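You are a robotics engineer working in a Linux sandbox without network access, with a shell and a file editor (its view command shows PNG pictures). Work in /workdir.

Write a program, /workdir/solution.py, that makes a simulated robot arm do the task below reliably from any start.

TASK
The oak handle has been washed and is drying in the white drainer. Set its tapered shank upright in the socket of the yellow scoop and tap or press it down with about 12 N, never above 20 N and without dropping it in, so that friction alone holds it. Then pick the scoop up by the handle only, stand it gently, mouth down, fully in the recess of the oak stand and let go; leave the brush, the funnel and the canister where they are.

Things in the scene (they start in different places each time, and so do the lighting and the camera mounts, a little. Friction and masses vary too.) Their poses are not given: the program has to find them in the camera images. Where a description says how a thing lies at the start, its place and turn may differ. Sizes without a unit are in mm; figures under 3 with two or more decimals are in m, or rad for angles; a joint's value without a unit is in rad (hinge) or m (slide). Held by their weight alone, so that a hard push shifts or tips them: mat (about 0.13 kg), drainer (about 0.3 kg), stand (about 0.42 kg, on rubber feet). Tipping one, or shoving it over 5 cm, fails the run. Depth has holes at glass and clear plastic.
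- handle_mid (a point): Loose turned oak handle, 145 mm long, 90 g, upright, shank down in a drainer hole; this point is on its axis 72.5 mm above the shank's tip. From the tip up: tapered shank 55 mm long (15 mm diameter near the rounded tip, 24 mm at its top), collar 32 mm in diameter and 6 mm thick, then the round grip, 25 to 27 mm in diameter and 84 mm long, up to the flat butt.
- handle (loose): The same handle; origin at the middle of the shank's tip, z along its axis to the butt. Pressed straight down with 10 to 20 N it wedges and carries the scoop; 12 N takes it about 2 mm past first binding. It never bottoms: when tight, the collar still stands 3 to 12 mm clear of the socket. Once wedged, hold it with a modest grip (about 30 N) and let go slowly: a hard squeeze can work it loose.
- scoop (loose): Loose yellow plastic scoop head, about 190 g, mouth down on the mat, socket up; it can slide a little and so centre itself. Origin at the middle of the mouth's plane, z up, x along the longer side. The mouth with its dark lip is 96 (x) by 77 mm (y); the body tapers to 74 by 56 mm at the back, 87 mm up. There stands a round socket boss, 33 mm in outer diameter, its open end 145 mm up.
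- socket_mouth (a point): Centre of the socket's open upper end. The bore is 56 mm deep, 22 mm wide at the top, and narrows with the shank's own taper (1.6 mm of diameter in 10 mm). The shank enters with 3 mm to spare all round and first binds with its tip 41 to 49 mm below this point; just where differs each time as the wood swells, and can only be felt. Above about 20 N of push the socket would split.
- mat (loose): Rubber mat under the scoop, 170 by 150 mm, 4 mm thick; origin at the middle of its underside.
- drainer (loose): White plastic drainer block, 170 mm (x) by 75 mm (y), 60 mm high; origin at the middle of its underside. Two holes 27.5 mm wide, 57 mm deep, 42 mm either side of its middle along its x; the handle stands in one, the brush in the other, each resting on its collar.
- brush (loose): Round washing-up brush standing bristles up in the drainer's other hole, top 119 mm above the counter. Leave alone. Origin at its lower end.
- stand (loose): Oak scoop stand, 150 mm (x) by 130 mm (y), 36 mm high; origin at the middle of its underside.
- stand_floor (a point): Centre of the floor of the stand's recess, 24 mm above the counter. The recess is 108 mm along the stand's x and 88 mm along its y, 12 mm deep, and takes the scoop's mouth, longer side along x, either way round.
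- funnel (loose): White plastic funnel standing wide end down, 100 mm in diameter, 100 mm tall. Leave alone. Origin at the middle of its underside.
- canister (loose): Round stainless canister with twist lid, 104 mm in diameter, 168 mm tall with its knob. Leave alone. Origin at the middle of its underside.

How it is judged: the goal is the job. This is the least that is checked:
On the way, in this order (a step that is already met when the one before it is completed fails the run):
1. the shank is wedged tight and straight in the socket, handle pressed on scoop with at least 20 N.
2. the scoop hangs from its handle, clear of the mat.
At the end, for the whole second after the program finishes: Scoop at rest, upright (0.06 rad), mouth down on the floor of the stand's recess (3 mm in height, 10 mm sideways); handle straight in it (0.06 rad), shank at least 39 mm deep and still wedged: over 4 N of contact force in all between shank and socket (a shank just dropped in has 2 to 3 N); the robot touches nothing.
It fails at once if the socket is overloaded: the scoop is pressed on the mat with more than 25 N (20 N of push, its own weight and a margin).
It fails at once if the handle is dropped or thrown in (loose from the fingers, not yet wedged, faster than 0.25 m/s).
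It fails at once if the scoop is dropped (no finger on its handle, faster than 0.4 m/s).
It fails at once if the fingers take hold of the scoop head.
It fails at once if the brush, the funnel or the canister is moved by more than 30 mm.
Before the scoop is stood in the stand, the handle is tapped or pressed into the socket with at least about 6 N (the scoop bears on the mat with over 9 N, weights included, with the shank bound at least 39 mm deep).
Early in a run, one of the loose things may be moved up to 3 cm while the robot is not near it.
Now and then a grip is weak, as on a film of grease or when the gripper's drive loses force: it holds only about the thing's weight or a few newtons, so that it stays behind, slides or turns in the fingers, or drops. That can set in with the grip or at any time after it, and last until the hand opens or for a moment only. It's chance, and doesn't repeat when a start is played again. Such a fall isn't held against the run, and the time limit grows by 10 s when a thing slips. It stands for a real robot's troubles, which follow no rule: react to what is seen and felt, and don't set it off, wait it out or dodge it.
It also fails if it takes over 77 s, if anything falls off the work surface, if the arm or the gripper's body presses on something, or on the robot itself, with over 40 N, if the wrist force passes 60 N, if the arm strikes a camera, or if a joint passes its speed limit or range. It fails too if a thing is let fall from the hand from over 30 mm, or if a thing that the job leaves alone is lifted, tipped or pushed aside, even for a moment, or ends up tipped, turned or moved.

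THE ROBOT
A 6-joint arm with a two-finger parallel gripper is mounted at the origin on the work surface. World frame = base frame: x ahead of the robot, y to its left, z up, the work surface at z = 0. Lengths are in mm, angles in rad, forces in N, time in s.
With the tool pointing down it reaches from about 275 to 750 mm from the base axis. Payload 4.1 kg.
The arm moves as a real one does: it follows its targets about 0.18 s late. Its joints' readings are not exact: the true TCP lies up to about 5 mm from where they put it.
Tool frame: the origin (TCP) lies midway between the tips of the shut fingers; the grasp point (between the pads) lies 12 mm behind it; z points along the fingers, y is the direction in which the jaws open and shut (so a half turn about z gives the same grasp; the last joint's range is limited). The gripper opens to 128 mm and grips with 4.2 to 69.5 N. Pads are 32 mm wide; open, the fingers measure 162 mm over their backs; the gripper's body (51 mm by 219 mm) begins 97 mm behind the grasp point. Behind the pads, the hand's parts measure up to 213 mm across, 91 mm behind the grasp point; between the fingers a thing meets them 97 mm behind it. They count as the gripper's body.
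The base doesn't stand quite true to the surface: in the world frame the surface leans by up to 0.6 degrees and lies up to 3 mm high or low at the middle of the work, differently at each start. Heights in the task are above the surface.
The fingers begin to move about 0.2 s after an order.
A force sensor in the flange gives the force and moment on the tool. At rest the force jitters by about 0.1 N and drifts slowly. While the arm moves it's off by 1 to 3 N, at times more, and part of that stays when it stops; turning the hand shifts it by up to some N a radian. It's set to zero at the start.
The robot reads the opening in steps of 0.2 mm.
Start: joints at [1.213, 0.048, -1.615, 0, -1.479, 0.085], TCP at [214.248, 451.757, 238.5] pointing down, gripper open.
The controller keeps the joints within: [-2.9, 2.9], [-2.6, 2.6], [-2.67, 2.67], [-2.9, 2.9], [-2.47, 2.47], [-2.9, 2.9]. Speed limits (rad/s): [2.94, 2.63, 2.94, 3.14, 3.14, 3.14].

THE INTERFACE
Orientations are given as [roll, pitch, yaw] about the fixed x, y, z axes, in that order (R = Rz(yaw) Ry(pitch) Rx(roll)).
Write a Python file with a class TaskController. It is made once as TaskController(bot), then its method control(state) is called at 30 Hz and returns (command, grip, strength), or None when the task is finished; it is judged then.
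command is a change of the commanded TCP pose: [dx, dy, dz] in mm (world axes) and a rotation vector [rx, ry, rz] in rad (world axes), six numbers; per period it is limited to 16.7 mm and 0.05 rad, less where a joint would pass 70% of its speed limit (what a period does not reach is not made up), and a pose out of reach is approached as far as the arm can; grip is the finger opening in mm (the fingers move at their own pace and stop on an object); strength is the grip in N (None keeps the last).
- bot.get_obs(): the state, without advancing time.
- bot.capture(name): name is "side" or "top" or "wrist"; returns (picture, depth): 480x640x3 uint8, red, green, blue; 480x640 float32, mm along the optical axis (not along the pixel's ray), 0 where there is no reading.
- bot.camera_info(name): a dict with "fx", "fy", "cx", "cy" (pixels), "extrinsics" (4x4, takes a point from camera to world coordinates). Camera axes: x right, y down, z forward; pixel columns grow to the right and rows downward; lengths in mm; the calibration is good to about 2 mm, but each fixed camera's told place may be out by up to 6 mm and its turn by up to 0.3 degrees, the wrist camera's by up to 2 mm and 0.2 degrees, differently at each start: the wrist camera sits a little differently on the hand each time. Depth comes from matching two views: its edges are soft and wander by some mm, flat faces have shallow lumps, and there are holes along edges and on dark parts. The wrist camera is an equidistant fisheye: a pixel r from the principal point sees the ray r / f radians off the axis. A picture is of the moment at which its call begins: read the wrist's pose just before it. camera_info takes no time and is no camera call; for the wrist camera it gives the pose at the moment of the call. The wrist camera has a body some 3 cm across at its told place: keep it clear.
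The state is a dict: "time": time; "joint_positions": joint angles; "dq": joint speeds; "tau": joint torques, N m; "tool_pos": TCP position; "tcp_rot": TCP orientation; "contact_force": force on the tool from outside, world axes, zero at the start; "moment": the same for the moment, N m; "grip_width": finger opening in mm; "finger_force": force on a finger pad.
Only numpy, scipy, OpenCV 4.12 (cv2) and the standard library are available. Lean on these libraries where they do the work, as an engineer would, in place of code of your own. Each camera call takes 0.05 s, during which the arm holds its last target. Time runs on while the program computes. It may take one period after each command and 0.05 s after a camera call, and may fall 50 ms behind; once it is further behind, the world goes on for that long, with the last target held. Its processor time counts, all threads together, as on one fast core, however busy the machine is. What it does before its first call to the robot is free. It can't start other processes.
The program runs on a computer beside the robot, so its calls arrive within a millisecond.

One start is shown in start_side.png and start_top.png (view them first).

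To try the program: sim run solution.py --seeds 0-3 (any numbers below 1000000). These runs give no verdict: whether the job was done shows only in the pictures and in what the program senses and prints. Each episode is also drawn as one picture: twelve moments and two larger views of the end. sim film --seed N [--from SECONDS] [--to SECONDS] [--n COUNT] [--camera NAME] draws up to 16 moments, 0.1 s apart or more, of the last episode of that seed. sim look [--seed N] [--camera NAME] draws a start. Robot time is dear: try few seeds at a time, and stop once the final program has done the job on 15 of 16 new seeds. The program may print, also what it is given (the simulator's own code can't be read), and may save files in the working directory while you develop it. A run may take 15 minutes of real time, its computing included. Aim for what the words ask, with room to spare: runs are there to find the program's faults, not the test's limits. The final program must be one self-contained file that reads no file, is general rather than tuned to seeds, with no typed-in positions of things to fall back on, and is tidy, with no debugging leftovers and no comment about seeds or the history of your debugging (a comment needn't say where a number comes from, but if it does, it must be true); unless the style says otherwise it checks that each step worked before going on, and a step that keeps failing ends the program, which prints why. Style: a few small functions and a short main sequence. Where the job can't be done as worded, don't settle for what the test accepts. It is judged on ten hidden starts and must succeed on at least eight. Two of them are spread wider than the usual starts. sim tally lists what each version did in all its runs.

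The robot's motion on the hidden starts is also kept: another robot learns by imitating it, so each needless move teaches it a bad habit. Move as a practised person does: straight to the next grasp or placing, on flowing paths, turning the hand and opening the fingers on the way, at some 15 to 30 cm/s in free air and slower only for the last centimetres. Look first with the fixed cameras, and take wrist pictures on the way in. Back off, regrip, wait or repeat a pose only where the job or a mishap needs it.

View /workdir/start_side.png

View /workdir/start_top.png

```bash
cd /workdir; ls -la; sim --help; sim run --help; nproc; python3 -V; python3 -c "import matplotlib; print(1)"
```

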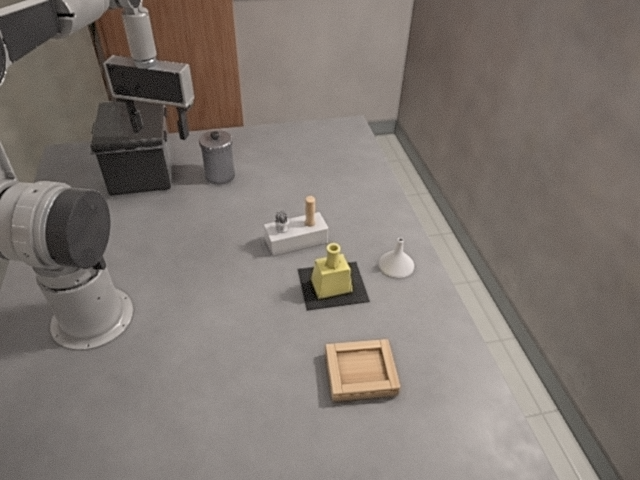

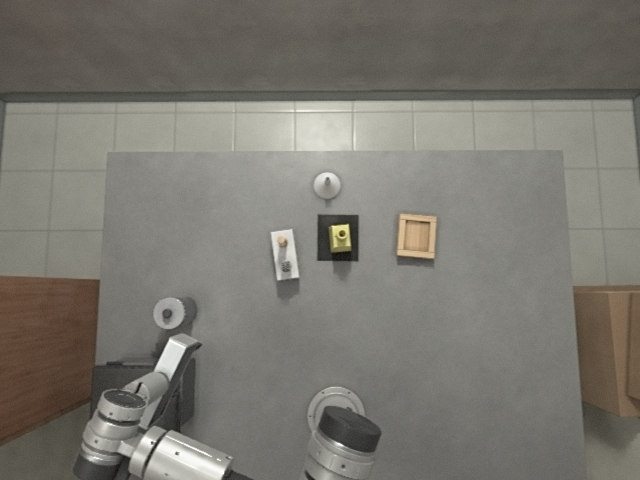

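```text
total 788
drwxr-xr-x  3 agent agent   4096 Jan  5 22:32 .
drwxr-xr-x 23 root  root    4096 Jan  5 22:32 ..
drwxr-xr-x  2 agent agent   4096 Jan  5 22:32 pics
-rw-r--r--  1 agent agent 420529 Jan  1  1970 start_side.png
-rw-r--r--  1 agent agent 370089 Jan  1  1970 start_top.png
usage: sim [-h] {run,look,film,tally} ...

positional arguments:
  {run,look,film,tally}

options:
  -h, --help            show this help message and exit
usage: sim run [-h] [--seeds SEEDS] [--film] program

positional arguments:
  program

options:
  -h, --help     show this help message and exit
  --seeds SEEDS
  --film
4
Python 3.13.15
Traceback (most recent call last):
  File "<string>", line 1, in <module>
    import matplotlib; print(1)
    ^^^^^^^^^^^^^^^^^
ModuleNotFoundError: No module named 'matplotlib'
```

```bash
cd /workdir; mkdir -p d; cat > probe.py <<'E'
import numpy as np, pickle, time, os
class TaskController:
    def __init__(s, bot):
        s.bot=bot
    def control(s, st):
        o={'st':st}
        for n in ('top','side','wrist'):
            o[n]=(s.bot.camera_info(n),)+tuple(s.bot.capture(n))
        print(st)
        for n in ('top','side','wrist'): print(n,o[n][0])
        f='d/start_%d.pkl'%(time.time_ns())
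        pickle.dump(o,open(f,'wb')); print(f)
        return None
E
time sim run probe.py --seeds 0-5; ls d pics; sim look --help; sim film --help
```

```text
seed 0: ran (1.45 s)
  peaks (forces smoothed over 0.04 s; joint_speed as a share of its limit): {'wrist_N': 0.02, 'joint_speed': 0.0}
  printed:
    {'time': 0.0, 'joint_positions': array([ 1.21287868e+00,  4.81778931e-02, -1.61556488e+00,  8.87582505e-05,
           -1.47894114e+00,  8.48428452e-02]), 'dq': array([ 0.00181412, -0.00124416, -0.00366575, -0.00149965, -0.00387252,
           -0.00048543]), 'tau': array([-1.68723310e-02, -3.72114673e+01,  3.02430211e+01, -1.40259229e+00,
            1.78341393e-02,  6.91414669e-03]), 'tool_pos': array([214.05409453, 451.30820672, 237.9943261 ]), 'tcp_rot': array([3.14158824e+00, 1.09482009e-03, 1.12802765e+00]), 'contact_force': array([0., 0., 0.]), 'moment': array([-3.81250857e-05, -5.36432136e-04,  3.24493378e-04]), 'finger_force': 0.0, 'grip_width': 128.466}
    top {'fx': 412.40955706627045, 'fy': 412.40955706627045, 'cx': 313.99267898129216, 'cy': 239.39385545566194, 'extrinsics': array([[-7.33420600e-03, -9.92449122e-01,  1.22437534e-01,
             4.32288539e+02],
           [-9.99964229e-01,  7.79482838e-03,  3.28352691e-03,
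             4.90256569e+01],
           [-4.21311296e-03, -1.22409072e-01, -9.92470790e-01,
             1.46013076e+03],
           [ 0.00000000e+00,  0.00000000e+00,  0.00000000e+00,
             1.00000000e+00]])}
    side {'fx': 514.7086211990314, 'fy': 514.7086211990314, 'cx': 314.6512047380113, 'cy': 238.7202182064921, 'extrinsics': array([[ 9.73330309e-01, -1.54613152e-01,  1.69478267e-01,
             3.69701443e+02],
           [-2.29371193e-01, -6.69149253e-01,  7.06843783e-01,
            -9.01287093e+02],
           [ 4.11891021e-03, -7.26865910e-01, -6.86767052e-01,
             1.04128649e+03],
           [ 0.00000000e+00,  0.00000000e+00,  0.00000000e+00,
             1.00000000e+00]])}
    wrist {'fx': 371.64829954431775, 'fy': 371.64829954431775, 'cx': 313.20149472479943, 'cy': 237.15222933438073, 'extrinsics': array([[ 9.03462886e-01, -4.15358975e-01, -1.05979886e-01,
             2.29095982e+02],
           [-4.28665806e-01, -8.75798043e-01, -2.21863503e-01,
             5.29131817e+02],
           [-6.63979958e-04,  2.45875394e-01, -9.69301217e-01,
             4.31779424e+02],
           [ 0.00000000e+00,  0.00000000e+00,  0.00000000e+00,
             1.00000000e+00]])}
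    d/start_1799188394053357639.pkl
seed 1: ran (1.45 s)
  peaks (forces smoothed over 0.04 s; joint_speed as a share of its limit): {'wrist_N': 0.05, 'joint_speed': 0.0}
  printed:
    {'time': 0.0, 'joint_positions': array([ 1.21290928e+00,  4.82005096e-02, -1.61560461e+00,  6.56403153e-05,
           -1.47893723e+00,  8.49132541e-02]), 'dq': array([-7.25360096e-04,  7.59437490e-04, -3.29405669e-03, -6.46680310e-05,
            3.85085056e-03,  3.17758225e-03]), 'tau': array([-2.66219092e-01, -3.68410023e+01,  3.03131106e+01, -1.42653742e+00,
            7.41162046e-02,  1.59270847e-02]), 'tool_pos': array([214.04266777, 451.29493148, 237.96536728]), 'tcp_rot': array([3.14156027e+00, 1.15110227e-03, 1.12798995e+00]), 'contact_force': array([0., 0., 0.]), 'moment': array([0.00621755, 0.0041448 , 0.00234284]), 'finger_force': 0.0, 'grip_width': 128.466}
    top {'fx': 412.40955706627045, 'fy': 412.40955706627045, 'cx': 313.99267898129216, 'cy': 239.39385545566194, 'extrinsics': array([[-2.00615191e-02, -9.92336300e-01,  1.21927042e-01,
             4.26783009e+02],
           [-9.99793196e-01,  2.03180830e-02,  8.61179579e-04,
             6.85362730e+01],
           [-3.33190352e-03, -1.21884550e-01, -9.92538692e-01,
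             1.47983663e+03],
           [ 0.00000000e+00,  0.00000000e+00,  0.00000000e+00,
             1.00000000e+00]])}
    side {'fx': 514.7086211990314, 'fy': 514.7086211990314, 'cx': 314.6512047380113, 'cy': 238.7202182064921, 'extrinsics': array([[ 9.66870932e-01, -1.97272062e-01,  1.62001034e-01,
             3.77863629e+02],
           [-2.53689044e-01, -6.72164480e-01,  6.95583770e-01,
            -8.80566908e+02],
           [-2.83279038e-02, -7.13637615e-01, -6.99942058e-01,
             1.06054339e+03],
           [ 0.00000000e+00,  0.00000000e+00,  0.00000000e+00,
             1.00000000e+00]])}
    wrist {'fx': 371.64829954431775, 'fy': 371.64829954431775, 'cx': 313.20149472479943, 'cy': 237.15222933438073, 'extrinsics': array([[ 9.03464373e-01, -4.15354890e-01, -1.05983214e-01,
             2.29093865e+02],
           [-4.28662667e-01, -8.75798786e-01, -2.21866637e-01,
             5.29130869e+02],
           [-6.66577359e-04,  2.45879649e-01, -9.69300136e-01,
             4.31776582e+02],
           [ 0.00000000e+00,  0.00000000e+00,  0.00000000e+00,
             1.00000000e+00]])}
    d/start_1799188394255938791.pkl
seed 2: ran (1.45 s)
  peaks (forces smoothed over 0.04 s; joint_speed as a share of its limit): {'wrist_N': 0.03, 'joint_speed': 0.0}
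  printed:
    {'time': 0.0, 'joint_positions': array([ 1.21293992e+00,  4.82036817e-02, -1.61448925e+00,  8.60708939e-05,
           -1.47896282e+00,  8.49346321e-02]), 'dq': array([-0.00131224, -0.00165991,  0.00260112,  0.00151877,  0.00269582,
           -0.00302831]), 'tau': array([ 4.45110357e-02, -3.73471402e+01,  3.21063018e+01, -1.39680682e+00,
            1.62555904e-02, -1.23769932e-02]), 'tool_pos': array([214.19069124, 451.75744194, 238.49836099]), 'tcp_rot': array([-3.14151261e+00,  7.01415291e-05,  1.12799739e+00]), 'contact_force': array([0., 0., 0.]), 'moment': array([-9.54465003e-05,  9.03274683e-04,  6.81153524e-04]), 'finger_force': 0.0, 'grip_width': 128.466}
    top {'fx': 412.40955706627045, 'fy': 412.40955706627045, 'cx': 313.99267898129216, 'cy': 239.39385545566194, 'extrinsics': array([[ 1.44951225e-02, -9.91566066e-01,  1.28789081e-01,
             4.23349070e+02],
           [-9.99770105e-01, -1.64078356e-02, -1.38029009e-02,
             7.43879409e+01],
           [ 1.57996382e-02, -1.28559399e-01, -9.91575944e-01,
             1.48307289e+03],
           [ 0.00000000e+00,  0.00000000e+00,  0.00000000e+00,
             1.00000000e+00]])}
    side {'fx': 514.7086211990314, 'fy': 514.7086211990314, 'cx': 314.6512047380113, 'cy': 238.7202182064921, 'extrinsics': array([[ 9.69126802e-01, -1.66680843e-01,  1.81688575e-01,
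             3.63470501e+02],
           [-2.46342090e-01, -6.85736201e-01,  6.84895202e-01,
            -8.84683153e+02],
           [ 1.04315232e-02, -7.08507840e-01, -7.05625839e-01,
             1.07254760e+03],
           [ 0.00000000e+00,  0.00000000e+00,  0.00000000e+00,
             1.00000000e+00]])}
    wrist {'fx': 371.64829954431775, 'fy': 371.64829954431775, 'cx': 313.20149472479943, 'cy': 237.15222933438073, 'extrinsics': array([[ 9.03462593e-01, -4.15454367e-01, -1.05607820e-01,
             2.29195755e+02],
           [-4.28666269e-01, -8.76049040e-01, -2.20869438e-01,
             5.29389151e+02],
           [-7.56456339e-04,  2.44817785e-01, -9.69568811e-01,
             4.32386422e+02],
           [ 0.00000000e+00,  0.00000000e+00,  0.00000000e+00,
             1.00000000e+00]])}
    d/start_1799188394171304685.pkl
seed 3: ran (1.45 s)
  peaks (forces smoothed over 0.04 s; joint_speed as a share of its limit): {'wrist_N': 0.03, 'joint_speed': 0.0}
  printed:
    {'time': 0.0, 'joint_positions': array([ 1.21290897e+00,  4.85869673e-02, -1.61561094e+00,  7.83039770e-05,
           -1.47889770e+00,  8.48993823e-02]), 'dq': array([-0.00174037,  0.00185255, -0.00013141,  0.00248416, -0.00068071,
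           -0.00206662]), 'tau': array([ 3.20127046e-01, -3.32007098e+01,  3.02275123e+01, -1.33579970e+00,
            2.16806598e-02, -2.49401386e-03]), 'tool_pos': array([214.03182759, 451.27985545, 237.76922582]), 'tcp_rot': array([3.14154289e+00, 1.50415291e-03, 1.12800231e+00]), 'contact_force': array([0., 0., 0.]), 'moment': array([-0.00489473,  0.00076665,  0.00373138]), 'finger_force': 0.0, 'grip_width': 128.466}
    top {'fx': 412.40955706627045, 'fy': 412.40955706627045, 'cx': 313.99267898129216, 'cy': 239.39385545566194, 'extrinsics': array([[ 2.33867377e-02, -9.93554931e-01,  1.10912849e-01,
             4.24269558e+02],
           [-9.99691987e-01, -2.23198041e-02,  1.08516086e-02,
             6.36134075e+01],
           [-8.30611617e-03, -1.11132470e-01, -9.93770890e-01,
             1.48083637e+03],
           [ 0.00000000e+00,  0.00000000e+00,  0.00000000e+00,
             1.00000000e+00]])}
    side {'fx': 514.7086211990314, 'fy': 514.7086211990314, 'cx': 314.6512047380113, 'cy': 238.7202182064921, 'extrinsics': array([[ 9.70050027e-01, -1.55689513e-01,  1.86450316e-01,
             3.38734492e+02],
           [-2.42260622e-01, -6.75984099e-01,  6.95956384e-01,
            -8.74618504e+02],
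           [ 1.76843385e-02, -7.20282079e-01, -6.93455832e-01,
             1.03712142e+03],
           [ 0.00000000e+00,  0.00000000e+00,  0.00000000e+00,
             1.00000000e+00]])}
    wrist {'fx': 371.64829954431775, 'fy': 371.64829954431775, 'cx': 313.20149472479943, 'cy': 237.15222933438073, 'extrinsics': array([[ 9.03460256e-01, -4.15331958e-01, -1.06108104e-01,
             2.29116814e+02],
           [-4.28671405e-01, -8.75705748e-01, -2.22216718e-01,
             5.29172135e+02],
           [-6.25771391e-04,  2.46249483e-01, -9.69206273e-01,
             4.31554824e+02],
           [ 0.00000000e+00,  0.00000000e+00,  0.00000000e+00,
             1.00000000e+00]])}
    d/start_1799188394263901703.pkl
seed 4: ran (1.45 s)
  peaks (forces smoothed over 0.04 s; joint_speed as a share of its limit): {'wrist_N': 0.02, 'joint_speed': 0.0}
  printed:
    {'time': 0.0, 'joint_positions': array([ 1.21291431e+00,  4.85877340e-02, -1.61559510e+00,  1.06467592e-04,
           -1.47893177e+00,  8.48976490e-02]), 'dq': array([-0.00050898,  0.00086882, -0.00124165, -0.00160242, -0.00180091,
            0.00068821]), 'tau': array([-1.88444846e-01, -3.27509296e+01,  3.03010105e+01, -1.41020259e+00,
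            4.13174927e-02, -9.44795644e-03]), 'tool_pos': array([214.0165765 , 451.27857388, 237.77479124]), 'tcp_rot': array([3.14156922e+00, 1.52545144e-03, 1.12800679e+00]), 'contact_force': array([0., 0., 0.]), 'moment': array([ 0.00086829, -0.00162399,  0.00759946]), 'finger_force': 0.0, 'grip_width': 128.466}
    top {'fx': 412.40955706627045, 'fy': 412.40955706627045, 'cx': 313.99267898129216, 'cy': 239.39385545566194, 'extrinsics': array([[ 1.18952014e-02, -9.91908252e-01,  1.26398273e-01,
             4.24306613e+02],
           [-9.99879533e-01, -1.05386872e-02,  1.13953900e-02,
             5.72406825e+01],
           [-9.97110953e-03, -1.26518597e-01, -9.91914120e-01,
             1.48595523e+03],
           [ 0.00000000e+00,  0.00000000e+00,  0.00000000e+00,
             1.00000000e+00]])}
    side {'fx': 514.7086211990314, 'fy': 514.7086211990314, 'cx': 314.6512047380113, 'cy': 238.7202182064921, 'extrinsics': array([[ 9.81517346e-01, -1.37911175e-01,  1.32680845e-01,
             3.91048452e+02],
           [-1.91294437e-01, -6.87141258e-01,  7.00887531e-01,
            -9.06391548e+02],
           [-5.48974060e-03, -7.13314377e-01, -7.00822704e-01,
             1.07878819e+03],
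           [ 0.00000000e+00,  0.00000000e+00,  0.00000000e+00,
             1.00000000e+00]])}
    wrist {'fx': 371.64829954431775, 'fy': 371.64829954431775, 'cx': 313.20149472479943, 'cy': 237.15222933438073, 'extrinsics': array([[ 9.03463759e-01, -4.15322967e-01, -1.06113475e-01,
             2.29109925e+02],
           [-4.28664013e-01, -8.75709013e-01, -2.22218110e-01,
             5.29170650e+02],
           [-6.32241494e-04,  2.46253037e-01, -9.69205366e-01,
             4.31553970e+02],
           [ 0.00000000e+00,  0.00000000e+00,  0.00000000e+00,
             1.00000000e+00]])}
    d/start_1799188396561262847.pkl
seed 5: ran (1.45 s)
  peaks (forces smoothed over 0.04 s; joint_speed as a share of its limit): {'wrist_N': 0.03, 'joint_speed': 0.0}
  printed:
    {'time': 0.0, 'joint_positions': array([ 1.21291749e+00,  4.81722963e-02, -1.61559867e+00,  4.29625644e-05,
           -1.47892181e+00,  8.48642166e-02]), 'dq': array([ 0.00104269,  0.00414297, -0.00198896, -0.0034132 ,  0.0014107 ,
           -0.00044336]), 'tau': array([-2.82403711e-02, -3.74137565e+01,  3.02005275e+01, -1.39235293e+00,
           -1.27945458e-02,  7.90382877e-03]), 'tool_pos': array([214.05130136, 451.3039798 , 237.98360271]), 'tcp_rot': array([3.14154203e+00, 1.09979501e-03, 1.12804928e+00]), 'contact_force': array([0., 0., 0.]), 'moment': array([-0.00731365, -0.00257229, -0.00062396]), 'finger_force': 0.0, 'grip_width': 128.466}
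    top {'fx': 412.40955706627045, 'fy': 412.40955706627045, 'cx': 313.99267898129216, 'cy': 239.39385545566194, 'extrinsics': array([[-1.61425220e-02, -9.92807792e-01,  1.18625915e-01,
             4.24754965e+02],
           [-9.99854867e-01,  1.53820045e-02, -7.32390782e-03,
             6.69430864e+01],
           [ 5.44652841e-03, -1.18726924e-01, -9.92912007e-01,
             1.46884491e+03],
           [ 0.00000000e+00,  0.00000000e+00,  0.00000000e+00,
             1.00000000e+00]])}
    side {'fx': 514.7086211990314, 'fy': 514.7086211990314, 'cx': 314.6512047380113, 'cy': 238.7202182064921, 'extrinsics': array([[ 9.65399635e-01, -1.92703802e-01,  1.75695159e-01,
             3.52310371e+02],
           [-2.59916059e-01, -6.56412908e-01,  7.08213059e-01,
            -8.93559839e+02],
           [-2.11467787e-02, -7.29374622e-01, -6.83787595e-01,
             1.05477208e+03],
           [ 0.00000000e+00,  0.00000000e+00,  0.00000000e+00,
             1.00000000e+00]])}
    wrist {'fx': 371.64829954431775, 'fy': 371.64829954431775, 'cx': 313.20149472479943, 'cy': 237.15222933438073, 'extrinsics': array([[ 9.03462897e-01, -4.15359405e-01, -1.05978108e-01,
             2.29098618e+02],
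           [-4.28665783e-01, -8.75799086e-01, -2.21859431e-01,
             5.29134047e+02],
           [-6.64128520e-04,  2.45870953e-01, -9.69302344e-01,
             4.31778309e+02],
           [ 0.00000000e+00,  0.00000000e+00,  0.00000000e+00,
             1.00000000e+00]])}
    d/start_1799188396554903707.pkl
6 run
d:
start_1799188394053357639.pkl
start_1799188394171304685.pkl
start_1799188394255938791.pkl
start_1799188394263901703.pkl
start_1799188396554903707.pkl
start_1799188396561262847.pkl

pics:
usage: sim look [-h] [--seed SEED] [--camera CAMERA]

options:
  -h, --help       show this help message and exit
  --seed SEED
  --camera CAMERA
usage: sim film [-h] [--seed SEED] [--from START] [--to STOP] [--n N]
                [--camera CAMERA]

options:
  -h, --help       show this help message and exit
  --seed SEED
  --from START
  --to STOP
  --n N
  --camera CAMERA

real	0m5.757s
user	0m0.021s
sys	0m0.004s
```

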